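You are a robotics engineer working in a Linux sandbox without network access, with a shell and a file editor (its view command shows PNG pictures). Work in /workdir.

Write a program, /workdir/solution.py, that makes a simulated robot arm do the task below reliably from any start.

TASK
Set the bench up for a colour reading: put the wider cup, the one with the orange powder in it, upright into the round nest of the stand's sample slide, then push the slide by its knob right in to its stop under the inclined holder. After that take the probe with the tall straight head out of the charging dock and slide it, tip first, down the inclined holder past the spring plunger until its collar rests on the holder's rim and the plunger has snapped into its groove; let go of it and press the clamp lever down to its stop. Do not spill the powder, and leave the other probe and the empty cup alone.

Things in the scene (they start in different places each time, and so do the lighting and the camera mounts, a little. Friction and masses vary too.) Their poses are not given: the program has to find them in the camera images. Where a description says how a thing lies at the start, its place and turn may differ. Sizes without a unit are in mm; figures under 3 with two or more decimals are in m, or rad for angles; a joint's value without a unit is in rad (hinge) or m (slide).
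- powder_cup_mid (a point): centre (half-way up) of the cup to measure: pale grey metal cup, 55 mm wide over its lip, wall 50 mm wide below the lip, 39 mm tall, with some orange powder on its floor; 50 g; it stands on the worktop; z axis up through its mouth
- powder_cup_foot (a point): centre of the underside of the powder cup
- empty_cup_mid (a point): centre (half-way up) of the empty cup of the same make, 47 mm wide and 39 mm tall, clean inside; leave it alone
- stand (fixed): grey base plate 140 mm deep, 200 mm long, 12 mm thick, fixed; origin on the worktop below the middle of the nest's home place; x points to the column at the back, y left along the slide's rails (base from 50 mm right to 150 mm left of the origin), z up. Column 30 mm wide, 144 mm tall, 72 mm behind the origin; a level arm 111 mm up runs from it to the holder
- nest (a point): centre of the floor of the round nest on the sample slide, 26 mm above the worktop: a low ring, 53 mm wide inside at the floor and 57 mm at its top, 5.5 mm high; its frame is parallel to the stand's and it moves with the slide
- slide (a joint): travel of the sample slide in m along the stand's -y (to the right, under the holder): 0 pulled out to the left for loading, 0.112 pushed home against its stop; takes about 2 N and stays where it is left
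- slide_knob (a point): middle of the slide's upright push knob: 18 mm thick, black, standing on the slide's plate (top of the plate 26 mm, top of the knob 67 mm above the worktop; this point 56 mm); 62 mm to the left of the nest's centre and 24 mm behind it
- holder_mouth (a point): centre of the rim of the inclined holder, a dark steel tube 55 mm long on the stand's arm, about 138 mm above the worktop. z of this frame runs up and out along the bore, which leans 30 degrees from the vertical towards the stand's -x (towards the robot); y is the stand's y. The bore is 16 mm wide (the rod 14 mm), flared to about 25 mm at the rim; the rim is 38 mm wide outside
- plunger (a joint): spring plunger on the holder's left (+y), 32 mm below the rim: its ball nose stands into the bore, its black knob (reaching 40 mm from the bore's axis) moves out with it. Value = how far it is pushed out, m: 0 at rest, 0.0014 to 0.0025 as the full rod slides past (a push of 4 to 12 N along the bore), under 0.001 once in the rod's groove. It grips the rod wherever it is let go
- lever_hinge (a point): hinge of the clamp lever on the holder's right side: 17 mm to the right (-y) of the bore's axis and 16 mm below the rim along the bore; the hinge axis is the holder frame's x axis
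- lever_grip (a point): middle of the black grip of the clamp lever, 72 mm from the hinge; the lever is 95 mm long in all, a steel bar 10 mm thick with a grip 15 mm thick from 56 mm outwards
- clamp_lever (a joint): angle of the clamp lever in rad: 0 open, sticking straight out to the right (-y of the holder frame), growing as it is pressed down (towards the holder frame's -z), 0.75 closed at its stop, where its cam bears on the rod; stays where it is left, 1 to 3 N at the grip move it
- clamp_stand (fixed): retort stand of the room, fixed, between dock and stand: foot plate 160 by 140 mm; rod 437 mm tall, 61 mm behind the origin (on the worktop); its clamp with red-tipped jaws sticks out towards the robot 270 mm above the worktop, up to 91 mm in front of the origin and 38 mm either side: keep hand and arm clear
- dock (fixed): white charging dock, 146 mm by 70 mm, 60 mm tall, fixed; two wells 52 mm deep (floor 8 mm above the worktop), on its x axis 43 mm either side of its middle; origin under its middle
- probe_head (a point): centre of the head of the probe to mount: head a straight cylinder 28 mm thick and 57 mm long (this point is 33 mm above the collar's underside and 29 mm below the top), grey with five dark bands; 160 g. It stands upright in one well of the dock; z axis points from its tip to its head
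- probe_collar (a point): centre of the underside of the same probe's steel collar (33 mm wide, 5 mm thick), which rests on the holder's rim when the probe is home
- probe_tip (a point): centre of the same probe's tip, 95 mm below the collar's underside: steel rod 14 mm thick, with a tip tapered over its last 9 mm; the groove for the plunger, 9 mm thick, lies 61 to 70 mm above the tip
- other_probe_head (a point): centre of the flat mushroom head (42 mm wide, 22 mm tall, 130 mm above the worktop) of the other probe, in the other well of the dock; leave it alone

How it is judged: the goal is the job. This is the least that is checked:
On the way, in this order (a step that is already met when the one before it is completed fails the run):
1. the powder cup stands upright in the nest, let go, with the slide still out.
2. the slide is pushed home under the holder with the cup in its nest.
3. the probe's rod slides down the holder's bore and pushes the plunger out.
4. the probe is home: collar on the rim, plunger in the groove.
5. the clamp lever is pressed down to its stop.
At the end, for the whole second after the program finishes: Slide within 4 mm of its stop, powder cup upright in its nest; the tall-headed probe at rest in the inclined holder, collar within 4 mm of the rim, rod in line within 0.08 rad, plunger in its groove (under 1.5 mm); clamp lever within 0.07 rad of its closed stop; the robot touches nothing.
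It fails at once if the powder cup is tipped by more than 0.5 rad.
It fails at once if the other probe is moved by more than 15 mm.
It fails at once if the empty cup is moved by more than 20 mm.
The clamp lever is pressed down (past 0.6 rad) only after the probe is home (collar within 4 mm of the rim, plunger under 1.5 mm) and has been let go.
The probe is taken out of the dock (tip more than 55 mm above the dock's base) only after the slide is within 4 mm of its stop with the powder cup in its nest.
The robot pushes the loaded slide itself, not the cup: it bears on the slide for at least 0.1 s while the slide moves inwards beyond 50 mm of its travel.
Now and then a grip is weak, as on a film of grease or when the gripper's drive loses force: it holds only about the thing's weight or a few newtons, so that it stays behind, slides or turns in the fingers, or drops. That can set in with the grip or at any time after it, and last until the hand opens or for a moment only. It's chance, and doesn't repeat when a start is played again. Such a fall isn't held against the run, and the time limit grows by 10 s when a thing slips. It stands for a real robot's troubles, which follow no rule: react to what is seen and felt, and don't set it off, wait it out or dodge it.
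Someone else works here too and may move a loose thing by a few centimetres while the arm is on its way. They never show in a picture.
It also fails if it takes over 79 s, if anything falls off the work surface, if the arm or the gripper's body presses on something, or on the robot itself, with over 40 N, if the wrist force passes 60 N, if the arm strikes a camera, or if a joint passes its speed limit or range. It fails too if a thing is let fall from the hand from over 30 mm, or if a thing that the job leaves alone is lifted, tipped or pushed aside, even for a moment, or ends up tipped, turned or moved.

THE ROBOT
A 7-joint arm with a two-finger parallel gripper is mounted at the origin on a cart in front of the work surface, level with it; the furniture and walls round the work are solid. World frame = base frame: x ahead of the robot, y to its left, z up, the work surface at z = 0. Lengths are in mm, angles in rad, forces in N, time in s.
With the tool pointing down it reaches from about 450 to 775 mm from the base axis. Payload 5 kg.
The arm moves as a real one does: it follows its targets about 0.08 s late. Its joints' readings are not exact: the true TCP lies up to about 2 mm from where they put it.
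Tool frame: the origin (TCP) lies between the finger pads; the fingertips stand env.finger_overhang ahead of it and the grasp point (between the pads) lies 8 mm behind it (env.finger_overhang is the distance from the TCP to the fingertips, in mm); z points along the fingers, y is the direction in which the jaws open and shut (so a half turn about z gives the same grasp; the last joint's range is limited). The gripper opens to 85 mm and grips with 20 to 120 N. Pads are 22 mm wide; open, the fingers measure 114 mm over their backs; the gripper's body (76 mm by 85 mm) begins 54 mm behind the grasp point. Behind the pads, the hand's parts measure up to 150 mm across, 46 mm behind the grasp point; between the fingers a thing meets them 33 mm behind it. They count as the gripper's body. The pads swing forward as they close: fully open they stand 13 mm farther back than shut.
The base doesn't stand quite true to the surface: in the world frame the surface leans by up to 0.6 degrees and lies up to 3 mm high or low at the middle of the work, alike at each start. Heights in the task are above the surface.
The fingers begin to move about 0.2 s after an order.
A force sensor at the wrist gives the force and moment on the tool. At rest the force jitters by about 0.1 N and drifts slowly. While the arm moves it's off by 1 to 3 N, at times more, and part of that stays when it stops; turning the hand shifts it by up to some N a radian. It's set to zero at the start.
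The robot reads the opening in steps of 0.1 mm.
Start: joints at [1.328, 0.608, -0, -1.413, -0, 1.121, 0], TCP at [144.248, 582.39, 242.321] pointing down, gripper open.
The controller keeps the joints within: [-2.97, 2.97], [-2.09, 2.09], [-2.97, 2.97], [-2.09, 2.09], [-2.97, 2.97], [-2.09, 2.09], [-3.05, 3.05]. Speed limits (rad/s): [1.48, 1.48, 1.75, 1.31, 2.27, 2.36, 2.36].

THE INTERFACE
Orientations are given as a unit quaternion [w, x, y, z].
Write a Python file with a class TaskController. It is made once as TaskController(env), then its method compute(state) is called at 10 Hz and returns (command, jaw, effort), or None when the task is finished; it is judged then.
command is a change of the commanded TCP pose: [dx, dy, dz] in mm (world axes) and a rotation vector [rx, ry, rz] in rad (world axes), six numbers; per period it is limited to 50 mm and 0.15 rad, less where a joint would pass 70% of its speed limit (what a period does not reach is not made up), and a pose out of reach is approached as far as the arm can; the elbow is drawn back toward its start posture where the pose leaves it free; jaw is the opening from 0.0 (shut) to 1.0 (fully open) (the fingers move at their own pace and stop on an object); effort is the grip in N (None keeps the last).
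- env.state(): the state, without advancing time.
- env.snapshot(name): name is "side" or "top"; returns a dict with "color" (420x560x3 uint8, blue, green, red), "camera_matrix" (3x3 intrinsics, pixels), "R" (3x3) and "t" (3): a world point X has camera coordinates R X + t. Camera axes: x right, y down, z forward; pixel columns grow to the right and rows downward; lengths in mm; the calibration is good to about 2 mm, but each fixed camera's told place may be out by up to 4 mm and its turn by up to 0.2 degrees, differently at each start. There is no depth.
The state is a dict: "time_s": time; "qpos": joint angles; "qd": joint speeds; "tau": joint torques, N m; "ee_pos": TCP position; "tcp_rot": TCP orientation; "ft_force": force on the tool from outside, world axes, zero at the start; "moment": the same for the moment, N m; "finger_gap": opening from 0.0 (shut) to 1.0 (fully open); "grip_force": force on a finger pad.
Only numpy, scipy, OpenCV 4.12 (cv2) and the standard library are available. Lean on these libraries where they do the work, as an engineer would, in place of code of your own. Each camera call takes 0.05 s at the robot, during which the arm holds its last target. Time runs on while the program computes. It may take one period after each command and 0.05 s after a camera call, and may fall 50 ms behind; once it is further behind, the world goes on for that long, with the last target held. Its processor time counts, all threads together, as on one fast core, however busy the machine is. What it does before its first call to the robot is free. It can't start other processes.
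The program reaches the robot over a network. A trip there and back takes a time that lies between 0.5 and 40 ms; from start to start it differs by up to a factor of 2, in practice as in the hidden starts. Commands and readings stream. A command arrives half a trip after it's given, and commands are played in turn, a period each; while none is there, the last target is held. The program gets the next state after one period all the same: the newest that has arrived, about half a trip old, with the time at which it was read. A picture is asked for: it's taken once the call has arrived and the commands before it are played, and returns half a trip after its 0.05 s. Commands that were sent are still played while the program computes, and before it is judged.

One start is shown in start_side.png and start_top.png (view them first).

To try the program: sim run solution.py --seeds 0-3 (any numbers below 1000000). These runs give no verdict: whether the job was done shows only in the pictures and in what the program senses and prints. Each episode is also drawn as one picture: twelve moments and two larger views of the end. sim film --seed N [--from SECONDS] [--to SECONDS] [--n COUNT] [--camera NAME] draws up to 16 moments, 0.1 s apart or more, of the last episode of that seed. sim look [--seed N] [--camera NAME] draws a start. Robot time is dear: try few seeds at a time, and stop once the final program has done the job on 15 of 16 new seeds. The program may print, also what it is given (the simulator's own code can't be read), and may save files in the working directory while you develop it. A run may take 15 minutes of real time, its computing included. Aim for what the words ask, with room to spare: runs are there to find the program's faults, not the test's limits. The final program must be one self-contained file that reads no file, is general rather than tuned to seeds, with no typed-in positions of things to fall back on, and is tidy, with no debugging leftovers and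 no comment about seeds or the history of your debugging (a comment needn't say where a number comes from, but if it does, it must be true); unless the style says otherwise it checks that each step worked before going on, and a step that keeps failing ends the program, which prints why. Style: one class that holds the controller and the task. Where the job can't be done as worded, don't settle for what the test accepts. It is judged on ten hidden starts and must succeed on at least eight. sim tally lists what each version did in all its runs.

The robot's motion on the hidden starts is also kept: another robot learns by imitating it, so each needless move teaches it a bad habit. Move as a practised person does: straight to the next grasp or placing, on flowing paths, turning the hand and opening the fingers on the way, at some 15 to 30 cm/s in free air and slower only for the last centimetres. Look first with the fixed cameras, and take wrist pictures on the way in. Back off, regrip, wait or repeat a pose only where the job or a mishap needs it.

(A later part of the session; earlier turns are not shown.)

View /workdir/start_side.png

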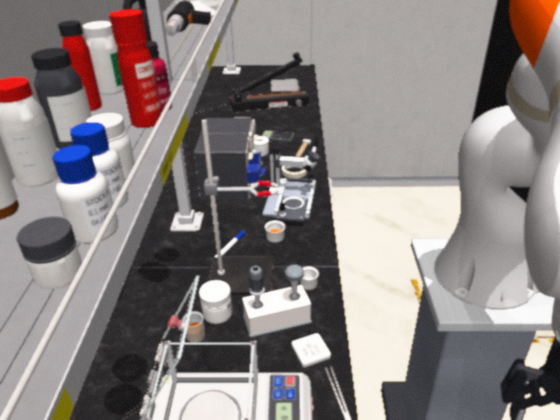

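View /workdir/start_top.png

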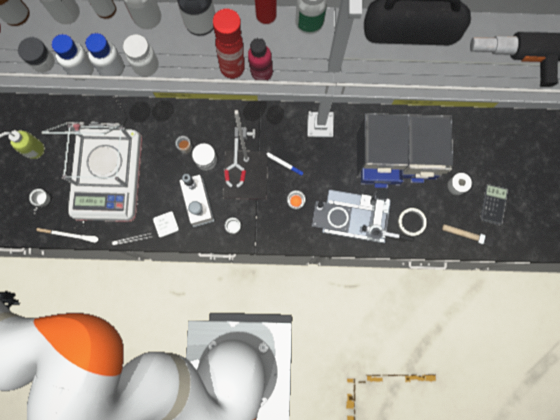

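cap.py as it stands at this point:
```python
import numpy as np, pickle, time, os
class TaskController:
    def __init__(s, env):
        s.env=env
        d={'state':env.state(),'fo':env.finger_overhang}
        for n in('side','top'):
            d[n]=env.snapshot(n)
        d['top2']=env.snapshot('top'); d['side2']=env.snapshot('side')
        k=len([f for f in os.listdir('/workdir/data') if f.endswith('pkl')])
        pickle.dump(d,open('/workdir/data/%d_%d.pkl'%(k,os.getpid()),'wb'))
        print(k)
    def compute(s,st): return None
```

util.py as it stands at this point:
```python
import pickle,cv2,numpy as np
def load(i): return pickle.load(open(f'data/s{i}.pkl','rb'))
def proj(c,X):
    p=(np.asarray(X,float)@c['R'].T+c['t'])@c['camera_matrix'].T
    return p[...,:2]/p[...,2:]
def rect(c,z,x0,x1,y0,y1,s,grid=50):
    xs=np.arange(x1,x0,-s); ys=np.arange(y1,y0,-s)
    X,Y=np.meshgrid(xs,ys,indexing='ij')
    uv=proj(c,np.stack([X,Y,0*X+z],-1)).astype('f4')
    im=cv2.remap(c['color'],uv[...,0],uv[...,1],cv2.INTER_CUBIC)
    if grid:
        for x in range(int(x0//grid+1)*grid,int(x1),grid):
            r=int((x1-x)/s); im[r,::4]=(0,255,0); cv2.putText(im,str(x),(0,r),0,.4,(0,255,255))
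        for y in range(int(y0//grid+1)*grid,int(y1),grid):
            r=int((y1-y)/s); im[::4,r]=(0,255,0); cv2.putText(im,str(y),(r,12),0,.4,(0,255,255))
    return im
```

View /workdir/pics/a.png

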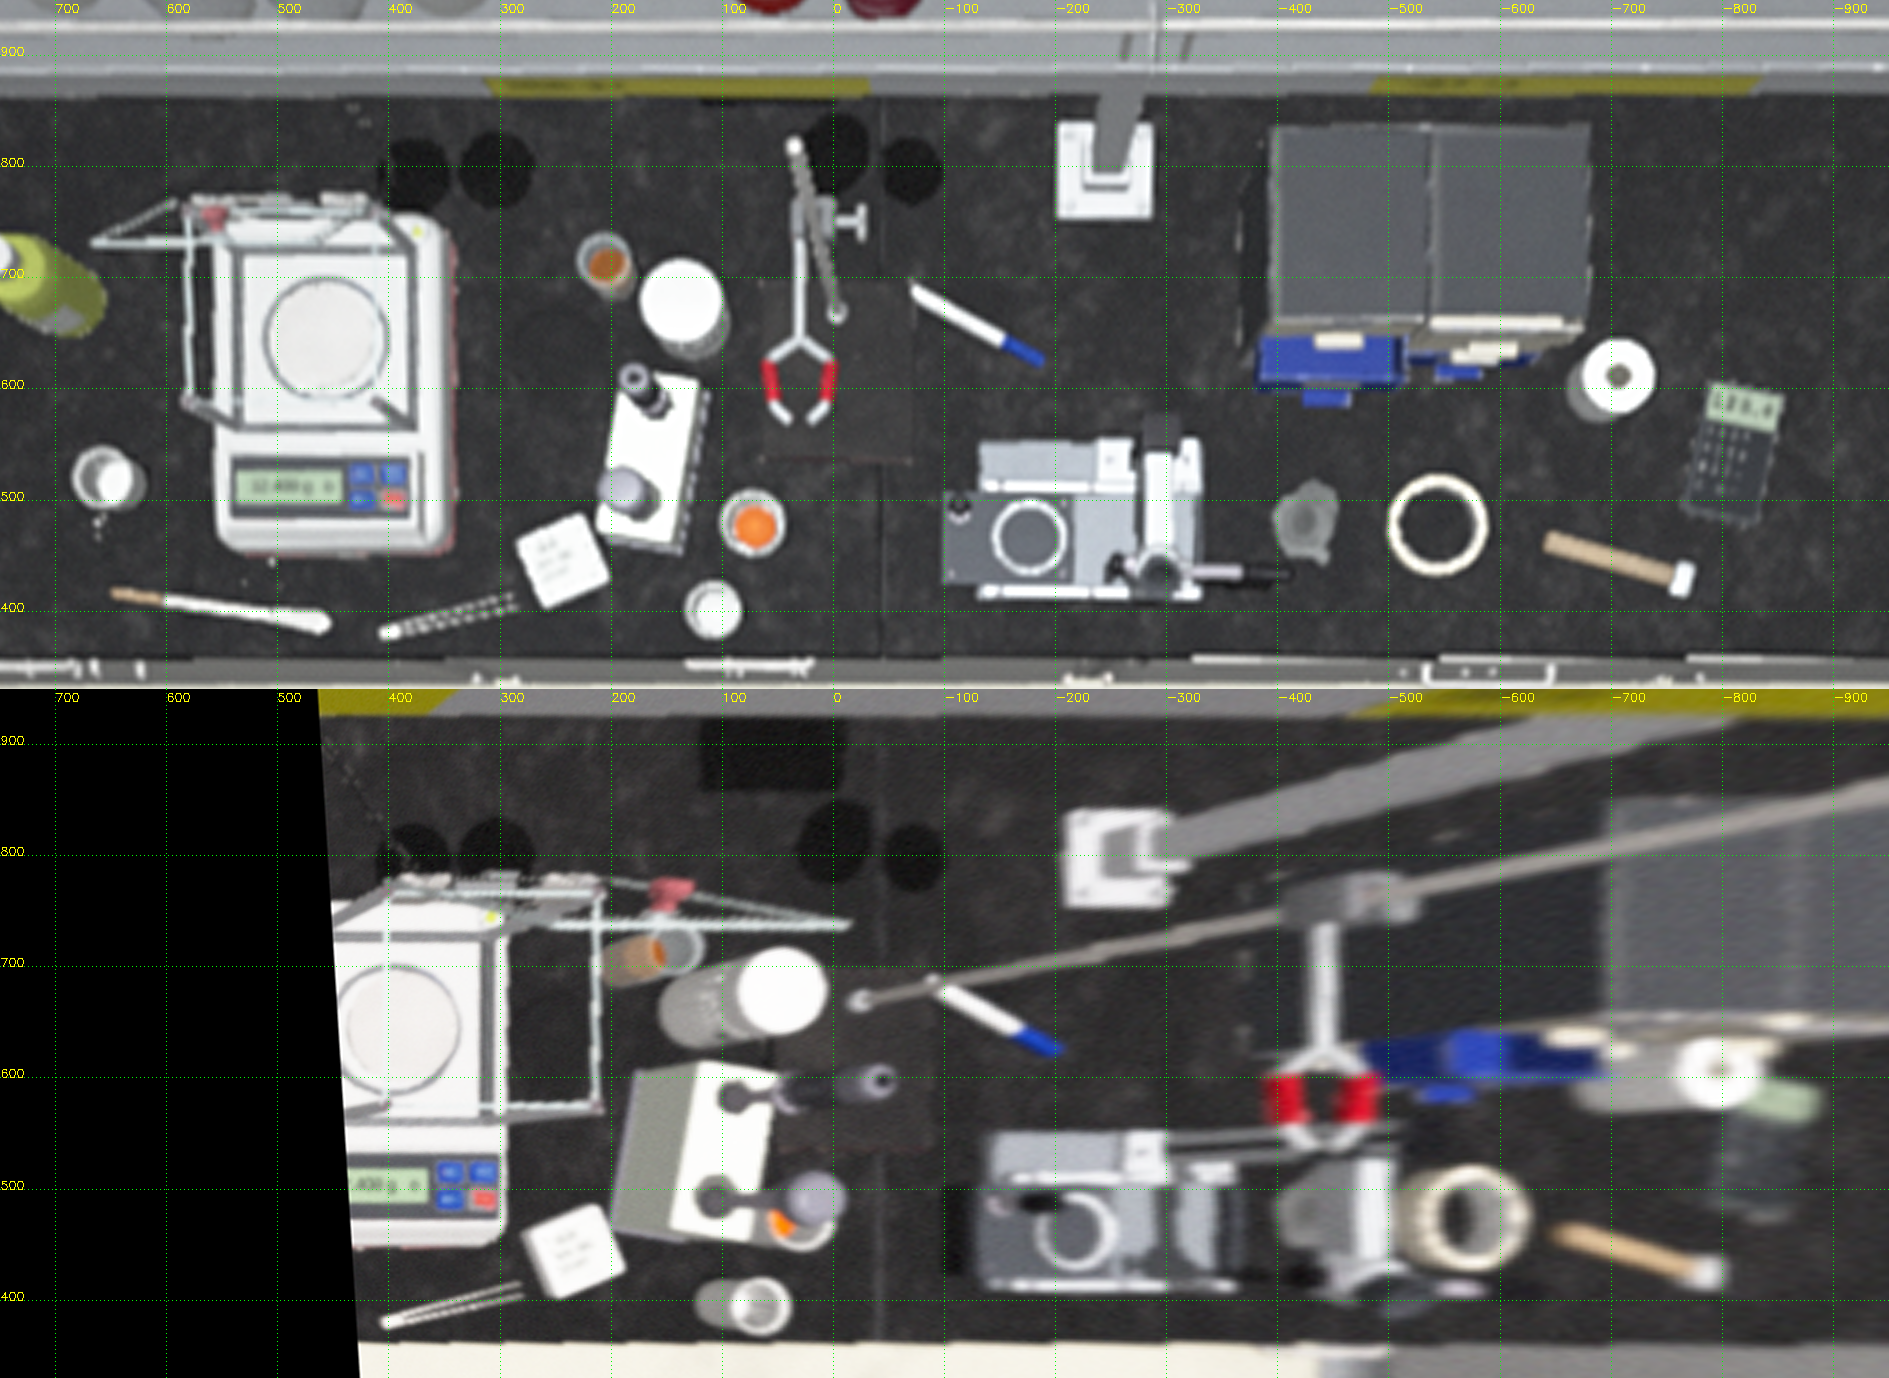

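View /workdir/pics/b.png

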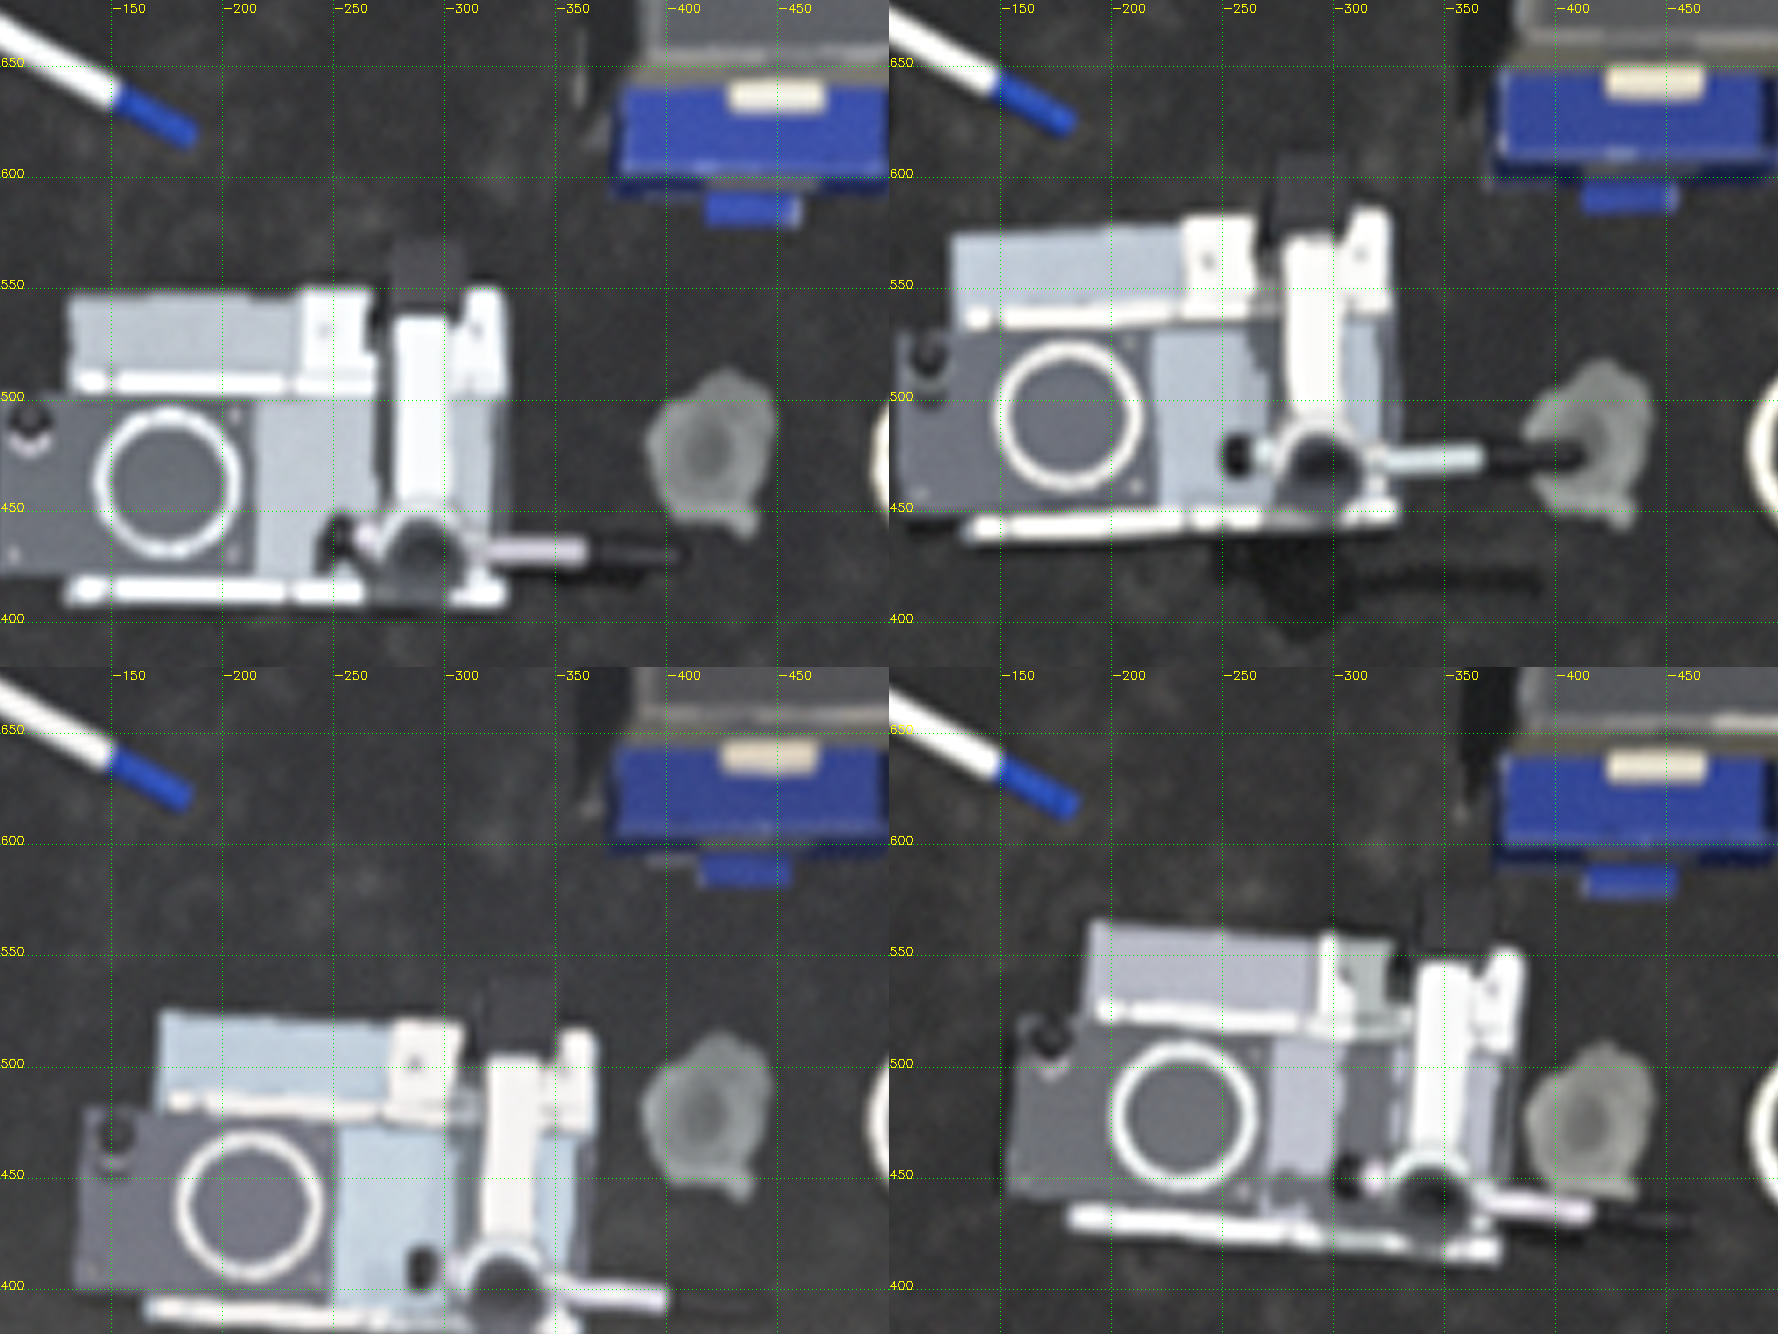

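```bash
cd /workdir; cat > cap.py <<'E'
import pickle, os
class TaskController:
    def __init__(s, env):
        d={n:env.snapshot(n) for n in('side','top')}
        pickle.dump(d,open('/workdir/data/n%d.pkl'%os.getpid(),'wb')); print('PID',os.getpid())
    def compute(s,st): return None
E
sim run cap.py --seeds 12-35 > o.txt; python - <<'E'
import re,os
for s,p in re.findall(r'seed (\d+):.*?PID (\d+)',open('o.txt').read(),re.S): os.rename(f'data/n{p}.pkl',f'data/s{s}.pkl')
from util import *
T=[rect(load(i)['top'],30,350,720,-480,280,1.6,0) for i in range(12,36)]
cv2.imwrite('pics/a.png',np.vstack([np.hstack(T[i:i+4]) for i in range(0,24,4)]))
E
```

View /workdir/pics/a.png

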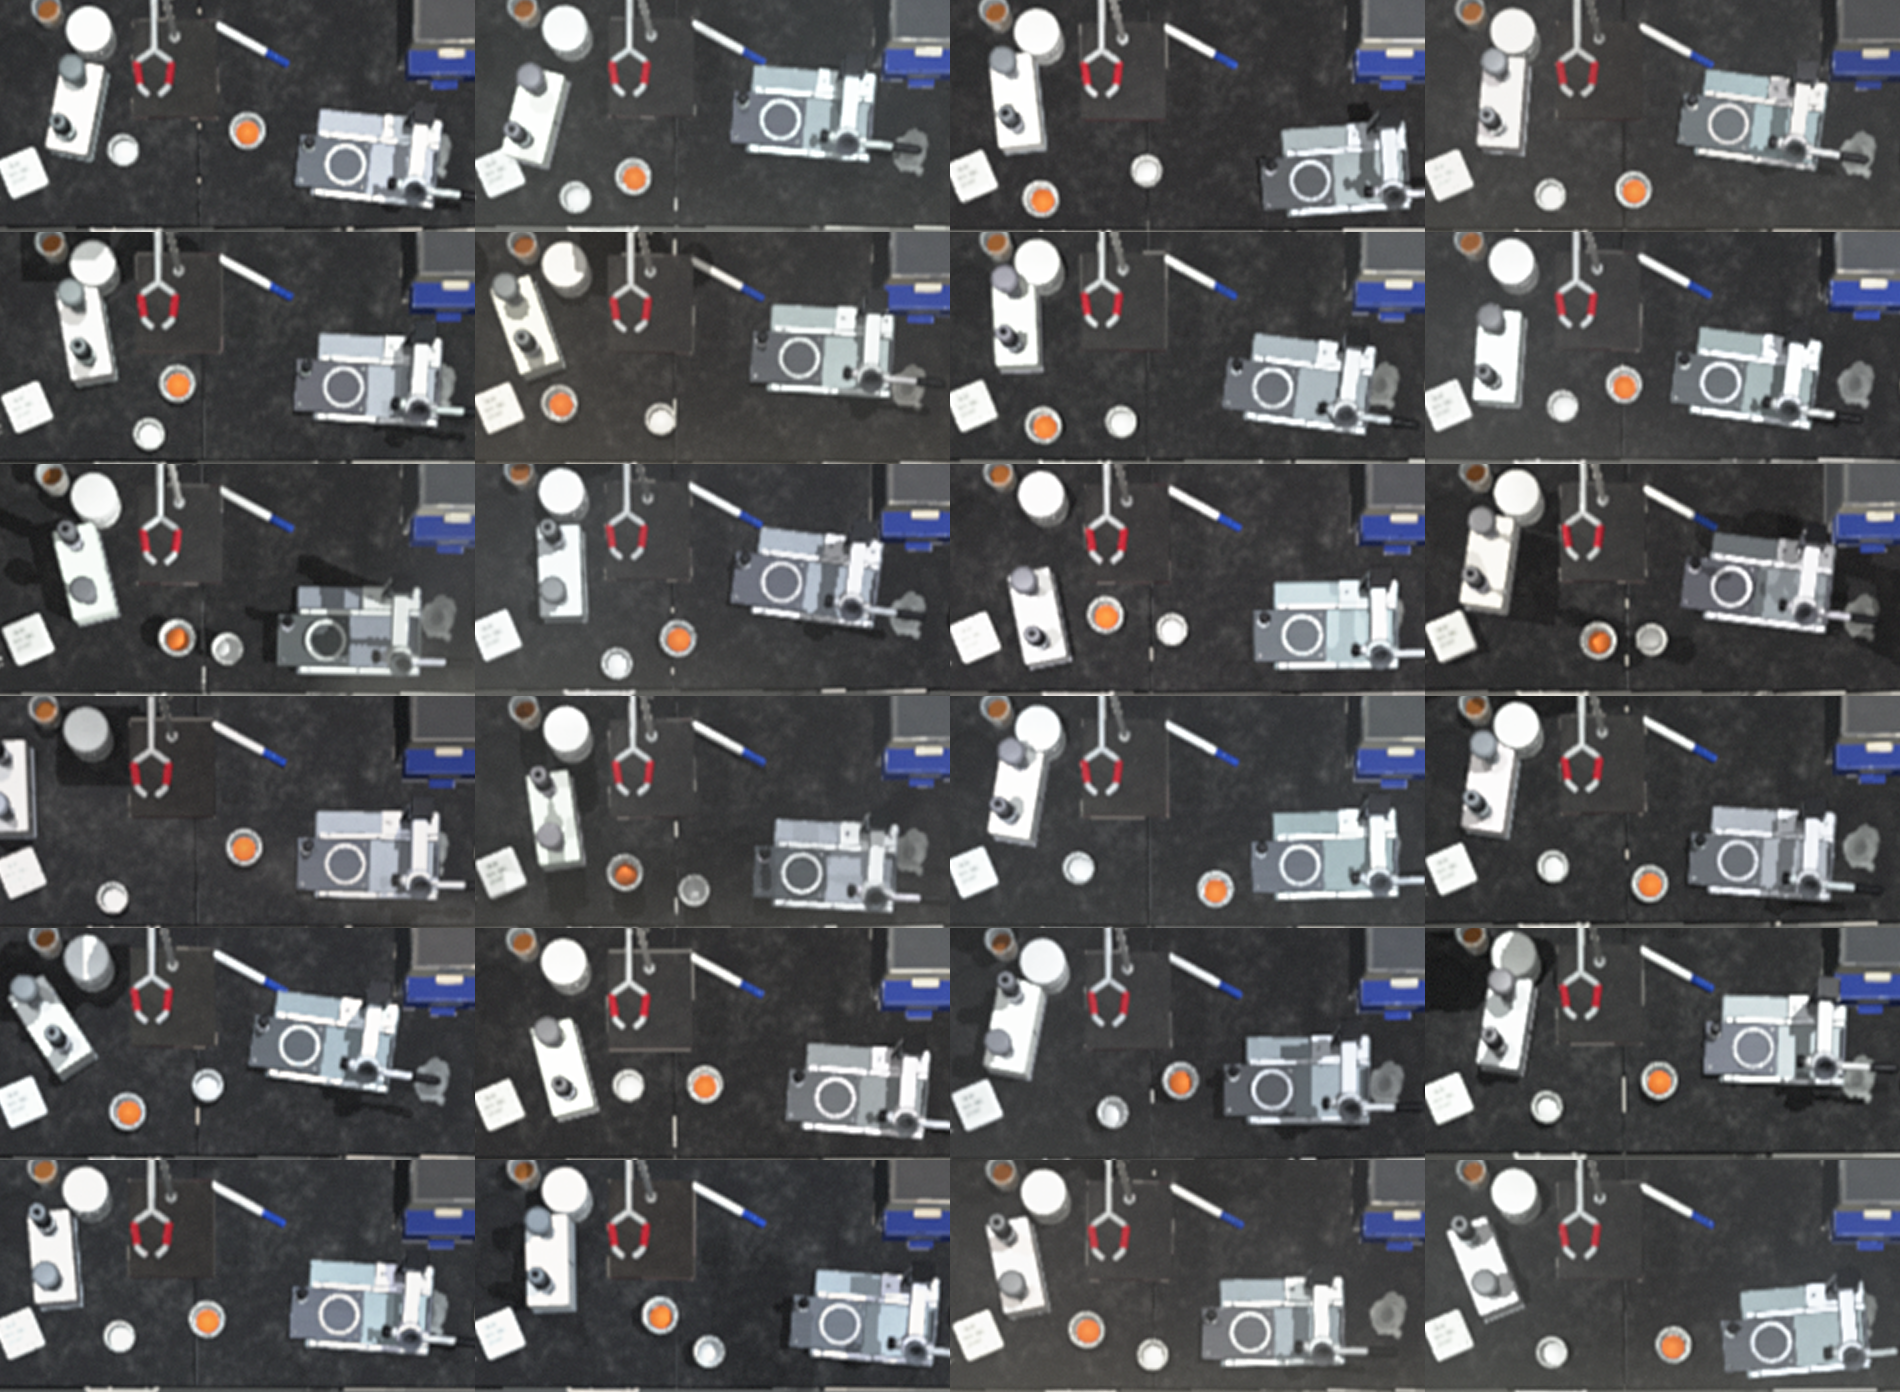

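```bash
cd /workdir; python -c "
from util import *
cv2.imwrite('pics/a.png',np.vstack([np.hstack([rect(load(i)[c],0,-220,280,-250,250,.8,50) for i in (3,11,20)]) for c in('top','side')]))
cv2.imwrite('pics/b.png',np.vstack([np.hstack([cv2.resize(load(i)[c]['color'],None,fx=1.6,fy=1.6) for i in (11,20)]) for c in('top','side')]))
"
```

View /workdir/pics/a.png

View /workdir/pics/b.png

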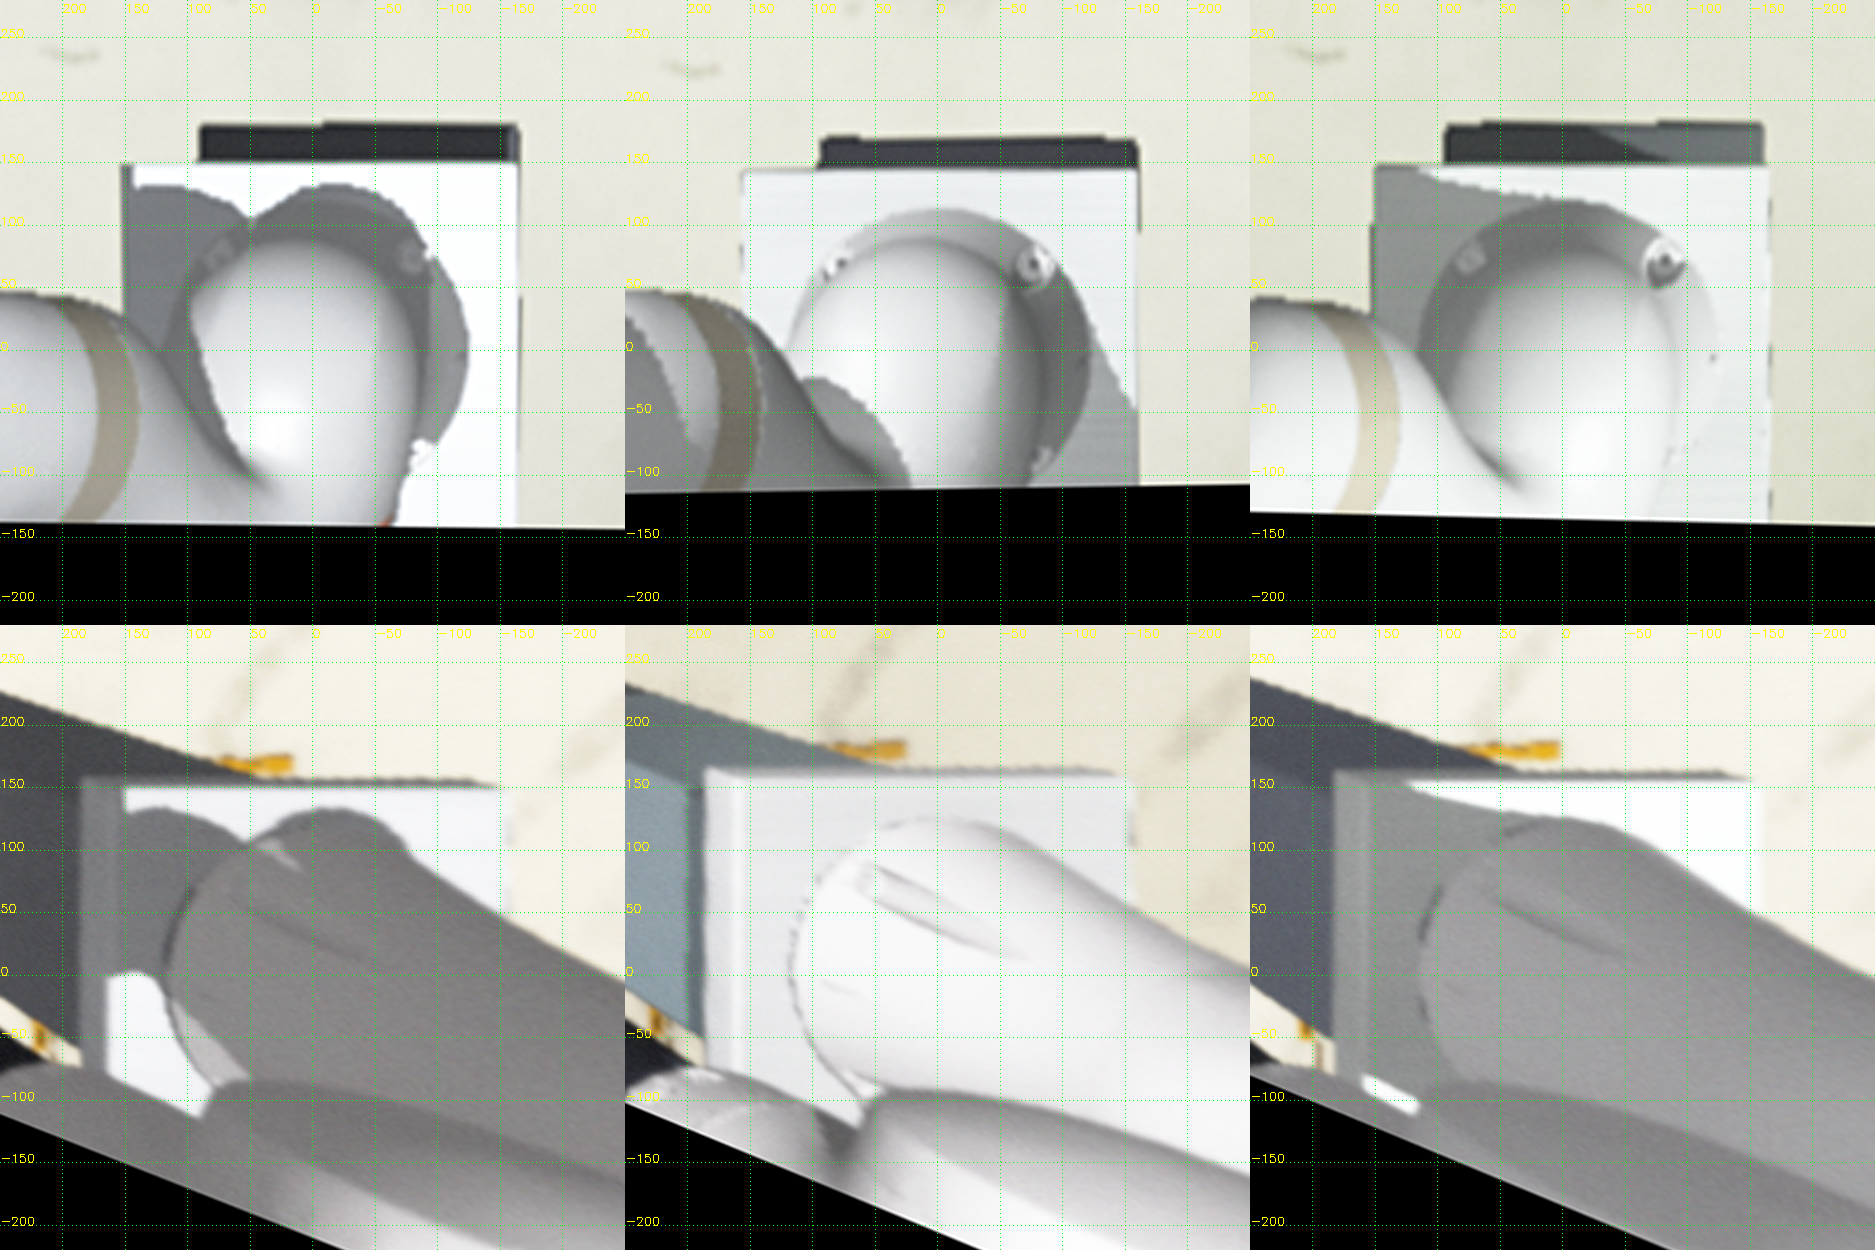

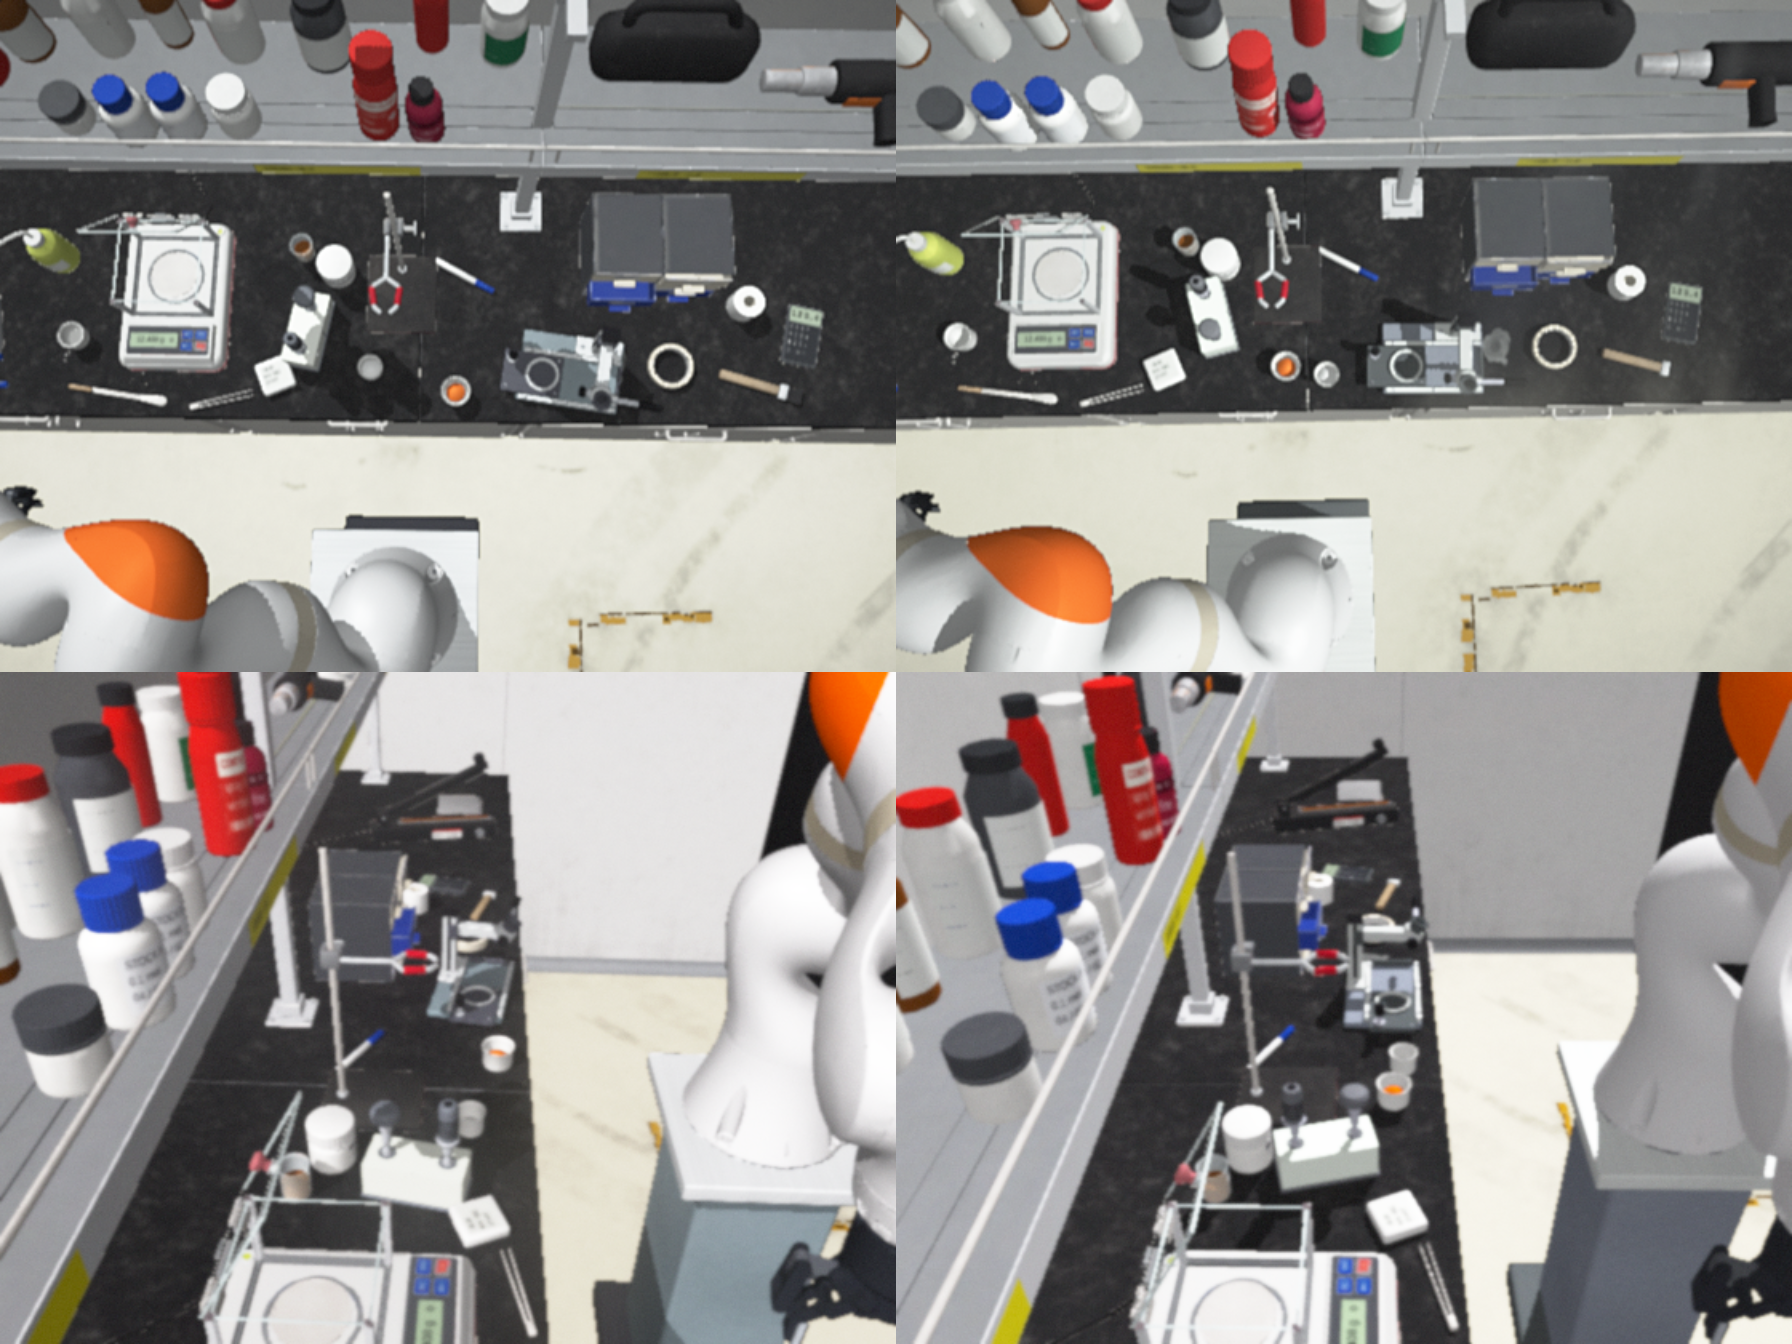

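```bash
cd /workdir; cat > vis0.py <<'E'
from util import *
from scipy import ndimage as ndi, optimize as opt
def grey(c): return c['color'].astype('f4').mean(2)
def samp(c,g,X):
    uv=proj(c,X); return ndi.map_coordinates(g,[uv[...,1],uv[...,0]],order=1)
def Rz(a): return np.array([[np.cos(a),-np.sin(a),0],[np.sin(a),np.cos(a),0],[0,0,1]])
a=np.linspace(0,2*np.pi,32,endpoint=False); U=np.c_[np.cos(a),np.sin(a),0*a]; Z=np.array([0,0,1.])
def nest(c):
    g=np.sqrt(grey(c))
    X,Y=np.meshgrid(np.arange(380,620,3.),np.arange(-400,0,3.),indexing='ij'); C=np.stack([X,Y,0*X+31],-1).reshape(-1,1,3)
    f=lambda C:(samp(c,g,C+30*U)-np.maximum(samp(c,g,C+22*U),samp(c,g,C+37*U))).mean(-1)
    p=C[f(C).argmax(),0]
    r=opt.minimize(lambda q:-f(np.r_[q,31]),p[:2],method='Nelder-Mead',options=dict(initial_simplex=p[:2]+[[0,0],[2,0],[0,2]]))
    p=np.r_[r.x,0]
    ys=np.arange(-55,35,3.)
    def h(a):
        L=lambda x:samp(c,g,p+np.c_[0*ys+x,ys,0*ys+27]@Rz(a).T)
        ys2=np.arange(-150,35,3.);M=lambda x:samp(c,g,p+np.c_[0*ys2+x,ys2,0*ys2+27]@Rz(a).T)
        return (2*M(-47)-M(-56)-M(-38)).mean()+(2*L(47)-L(56)-L(38)).mean()
    A=np.arange(-.4,.4,.002); return p,A[np.argmax([h(a) for a in A])]
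if __name__=='__main__':
    out=[]
    for i in range(36):
        d=load(i); p,a=nest(d['top']); p2,a2=nest(d['side']); out.append(np.r_[p[:2],a,p2[:2],a2]); print(i,out[-1].round(3),(p2-p).round(1))
    np.save('n0.npy',out)
E
python vis0.py
```

```text
0 [ 5.24523e+02 -2.29938e+02 -1.74000e-01  5.20008e+02 -2.16793e+02
 -1.62000e-01] [-4.5 13.1  0. ]
1 [ 4.36158e+02 -2.62407e+02  6.20000e-02  4.38720e+02 -2.67750e+02
  9.20000e-02] [ 2.6 -5.3  0. ]
2 [ 5.01833e+02 -2.04260e+02 -1.54000e-01  5.03922e+02 -1.89680e+02
 -1.34000e-01] [ 2.1 14.6  0. ]
3 [ 4.61676e+02 -1.75076e+02 -1.60000e-02  4.61846e+02 -1.74848e+02
 -8.00000e-03] [0.2 0.2 0. ]
4 [ 5.29562e+02 -2.18347e+02 -1.54000e-01  5.36816e+02 -2.13150e+02
 -1.42000e-01] [7.3 5.2 0. ]
5 [ 4.76955e+02 -2.31763e+02 -9.60000e-02  4.79386e+02 -2.30082e+02
 -7.80000e-02] [2.4 1.7 0. ]
6 [ 4.37290e+02 -2.11869e+02 -7.00000e-02  4.35472e+02 -2.03743e+02
 -6.40000e-02] [-1.8  8.1  0. ]
7 [ 4.42718e+02 -2.48426e+02 -1.04000e-01  4.40739e+02 -2.47322e+02
 -9.20000e-02] [-2.   1.1  0. ]
8 [ 4.40722e+02 -2.43738e+02  3.00000e-02  4.40990e+02 -2.51546e+02
  5.00000e-02] [ 0.3 -7.8  0. ]
9 [ 4.92286e+02 -1.80307e+02  1.80000e-02  4.90172e+02 -1.67323e+02
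  5.40000e-02] [-2.1 13.   0. ]
10 [ 5.34328e+02 -2.29366e+02 -1.32000e-01  5.34450e+02 -2.21526e+02
 -1.18000e-01] [0.1 7.8 0. ]
11 [ 4.44669e+02 -2.79883e+02 -1.64000e-01  4.59434e+02 -2.75843e+02
 -1.54000e-01] [14.8  4.   0. ]
12 [ 4.57599e+02 -2.71850e+02 -1.30000e-01  4.59244e+02 -2.71738e+02
 -1.16000e-01] [1.6 0.1 0. ]
13 [ 5.28779e+02 -2.07983e+02 -1.04000e-01  5.23326e+02 -2.07581e+02
 -9.20000e-02] [-5.5  0.4  0. ]
14 [ 4.31012e+02 -2.95415e+02  4.60000e-02  4.37561e+02 -2.94836e+02
  7.20000e-02] [6.5 0.6 0. ]
15 [ 5.21768e+02 -2.04735e+02 -1.58000e-01  5.19774e+02 -2.02082e+02
 -1.54000e-01] [-2.   2.7  0. ]
16 [ 4.72590e+02 -2.68659e+02 -8.00000e-02  4.76285e+02 -2.66452e+02
 -6.40000e-02] [3.7 2.2 0. ]
17 [ 5.19176e+02 -2.38113e+02 -7.80000e-02  5.21698e+02 -2.45667e+02
 -6.40000e-02] [ 2.5 -7.6  0. ]
18 [ 4.70528e+02 -2.35233e+02 -1.50000e-01  4.70682e+02 -2.33754e+02
 -1.40000e-01] [0.2 1.5 0. ]
19 [ 4.79715e+02 -1.92350e+02 -1.52000e-01  4.83102e+02 -1.92949e+02
 -1.36000e-01] [ 3.4 -0.6  0. ]
20 [ 4.38087e+02 -2.40901e+02 -3.00000e-02  4.44351e+02 -2.38125e+02
 -1.60000e-02] [6.3 2.8 0. ]
21 [ 5.31559e+02 -2.09661e+02 -1.46000e-01  5.22081e+02 -2.09452e+02
 -1.34000e-01] [-9.5  0.2  0. ]
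22 [ 4.46755e+02 -2.82849e+02 -8.00000e-03  4.46409e+02 -2.78804e+02
  1.80000e-02] [-0.3  4.   0. ]
23 [ 5.23985e+02 -2.08788e+02 -1.46000e-01  5.24153e+02 -2.00951e+02
 -1.36000e-01] [0.2 7.8 0. ]
24 [ 4.51500e+02 -2.71660e+02 -3.20000e-02  4.58019e+02 -2.83448e+02
 -2.40000e-02] [  6.5 -11.8   0. ]
25 [ 4.37338e+02 -2.41765e+02 -8.00000e-02  4.38930e+02 -2.33646e+02
 -7.00000e-02] [1.6 8.1 0. ]
26 [ 4.49656e+02 -2.79091e+02  6.00000e-03  4.54702e+02 -2.73996e+02
  3.20000e-02] [5.  5.1 0. ]
27 [ 4.57134e+02 -2.19927e+02 -8.60000e-02  4.49779e+02 -2.08345e+02
 -7.80000e-02] [-7.4 11.6  0. ]
28 [ 5.32494e+02 -1.98375e+02 -1.62000e-01  5.31605e+02 -1.94113e+02
 -1.56000e-01] [-0.9  4.3  0. ]
29 [ 4.48925e+02 -2.95611e+02 -1.00000e-01  4.53181e+02 -2.84395e+02
 -7.80000e-02] [ 4.3 11.2  0. ]
30 [ 4.61986e+02 -2.34518e+02 -2.00000e-02  4.70096e+02 -2.30543e+02
  6.00000e-03] [8.1 4.  0. ]
31 [ 5.29031e+02 -2.44351e+02 -6.00000e-02  5.20113e+02 -2.50939e+02
 -4.00000e-02] [-8.9 -6.6  0. ]
32 [ 4.73363e+02 -2.61638e+02 -8.80000e-02  4.74355e+02 -2.59748e+02
 -7.00000e-02] [1.  1.9 0. ]
33 [ 4.57802e+02 -3.03108e+02 -1.08000e-01  4.55674e+02 -2.95048e+02
 -9.60000e-02] [-2.1  8.1  0. ]
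34 [ 4.44632e+02 -1.99539e+02  8.00000e-03  4.43147e+02 -1.92448e+02
  2.40000e-02] [-1.5  7.1  0. ]
35 [ 4.28891e+02 -2.72951e+02  6.80000e-02  4.28936e+02 -2.65906e+02
  9.00000e-02] [0. 7. 0.]
```

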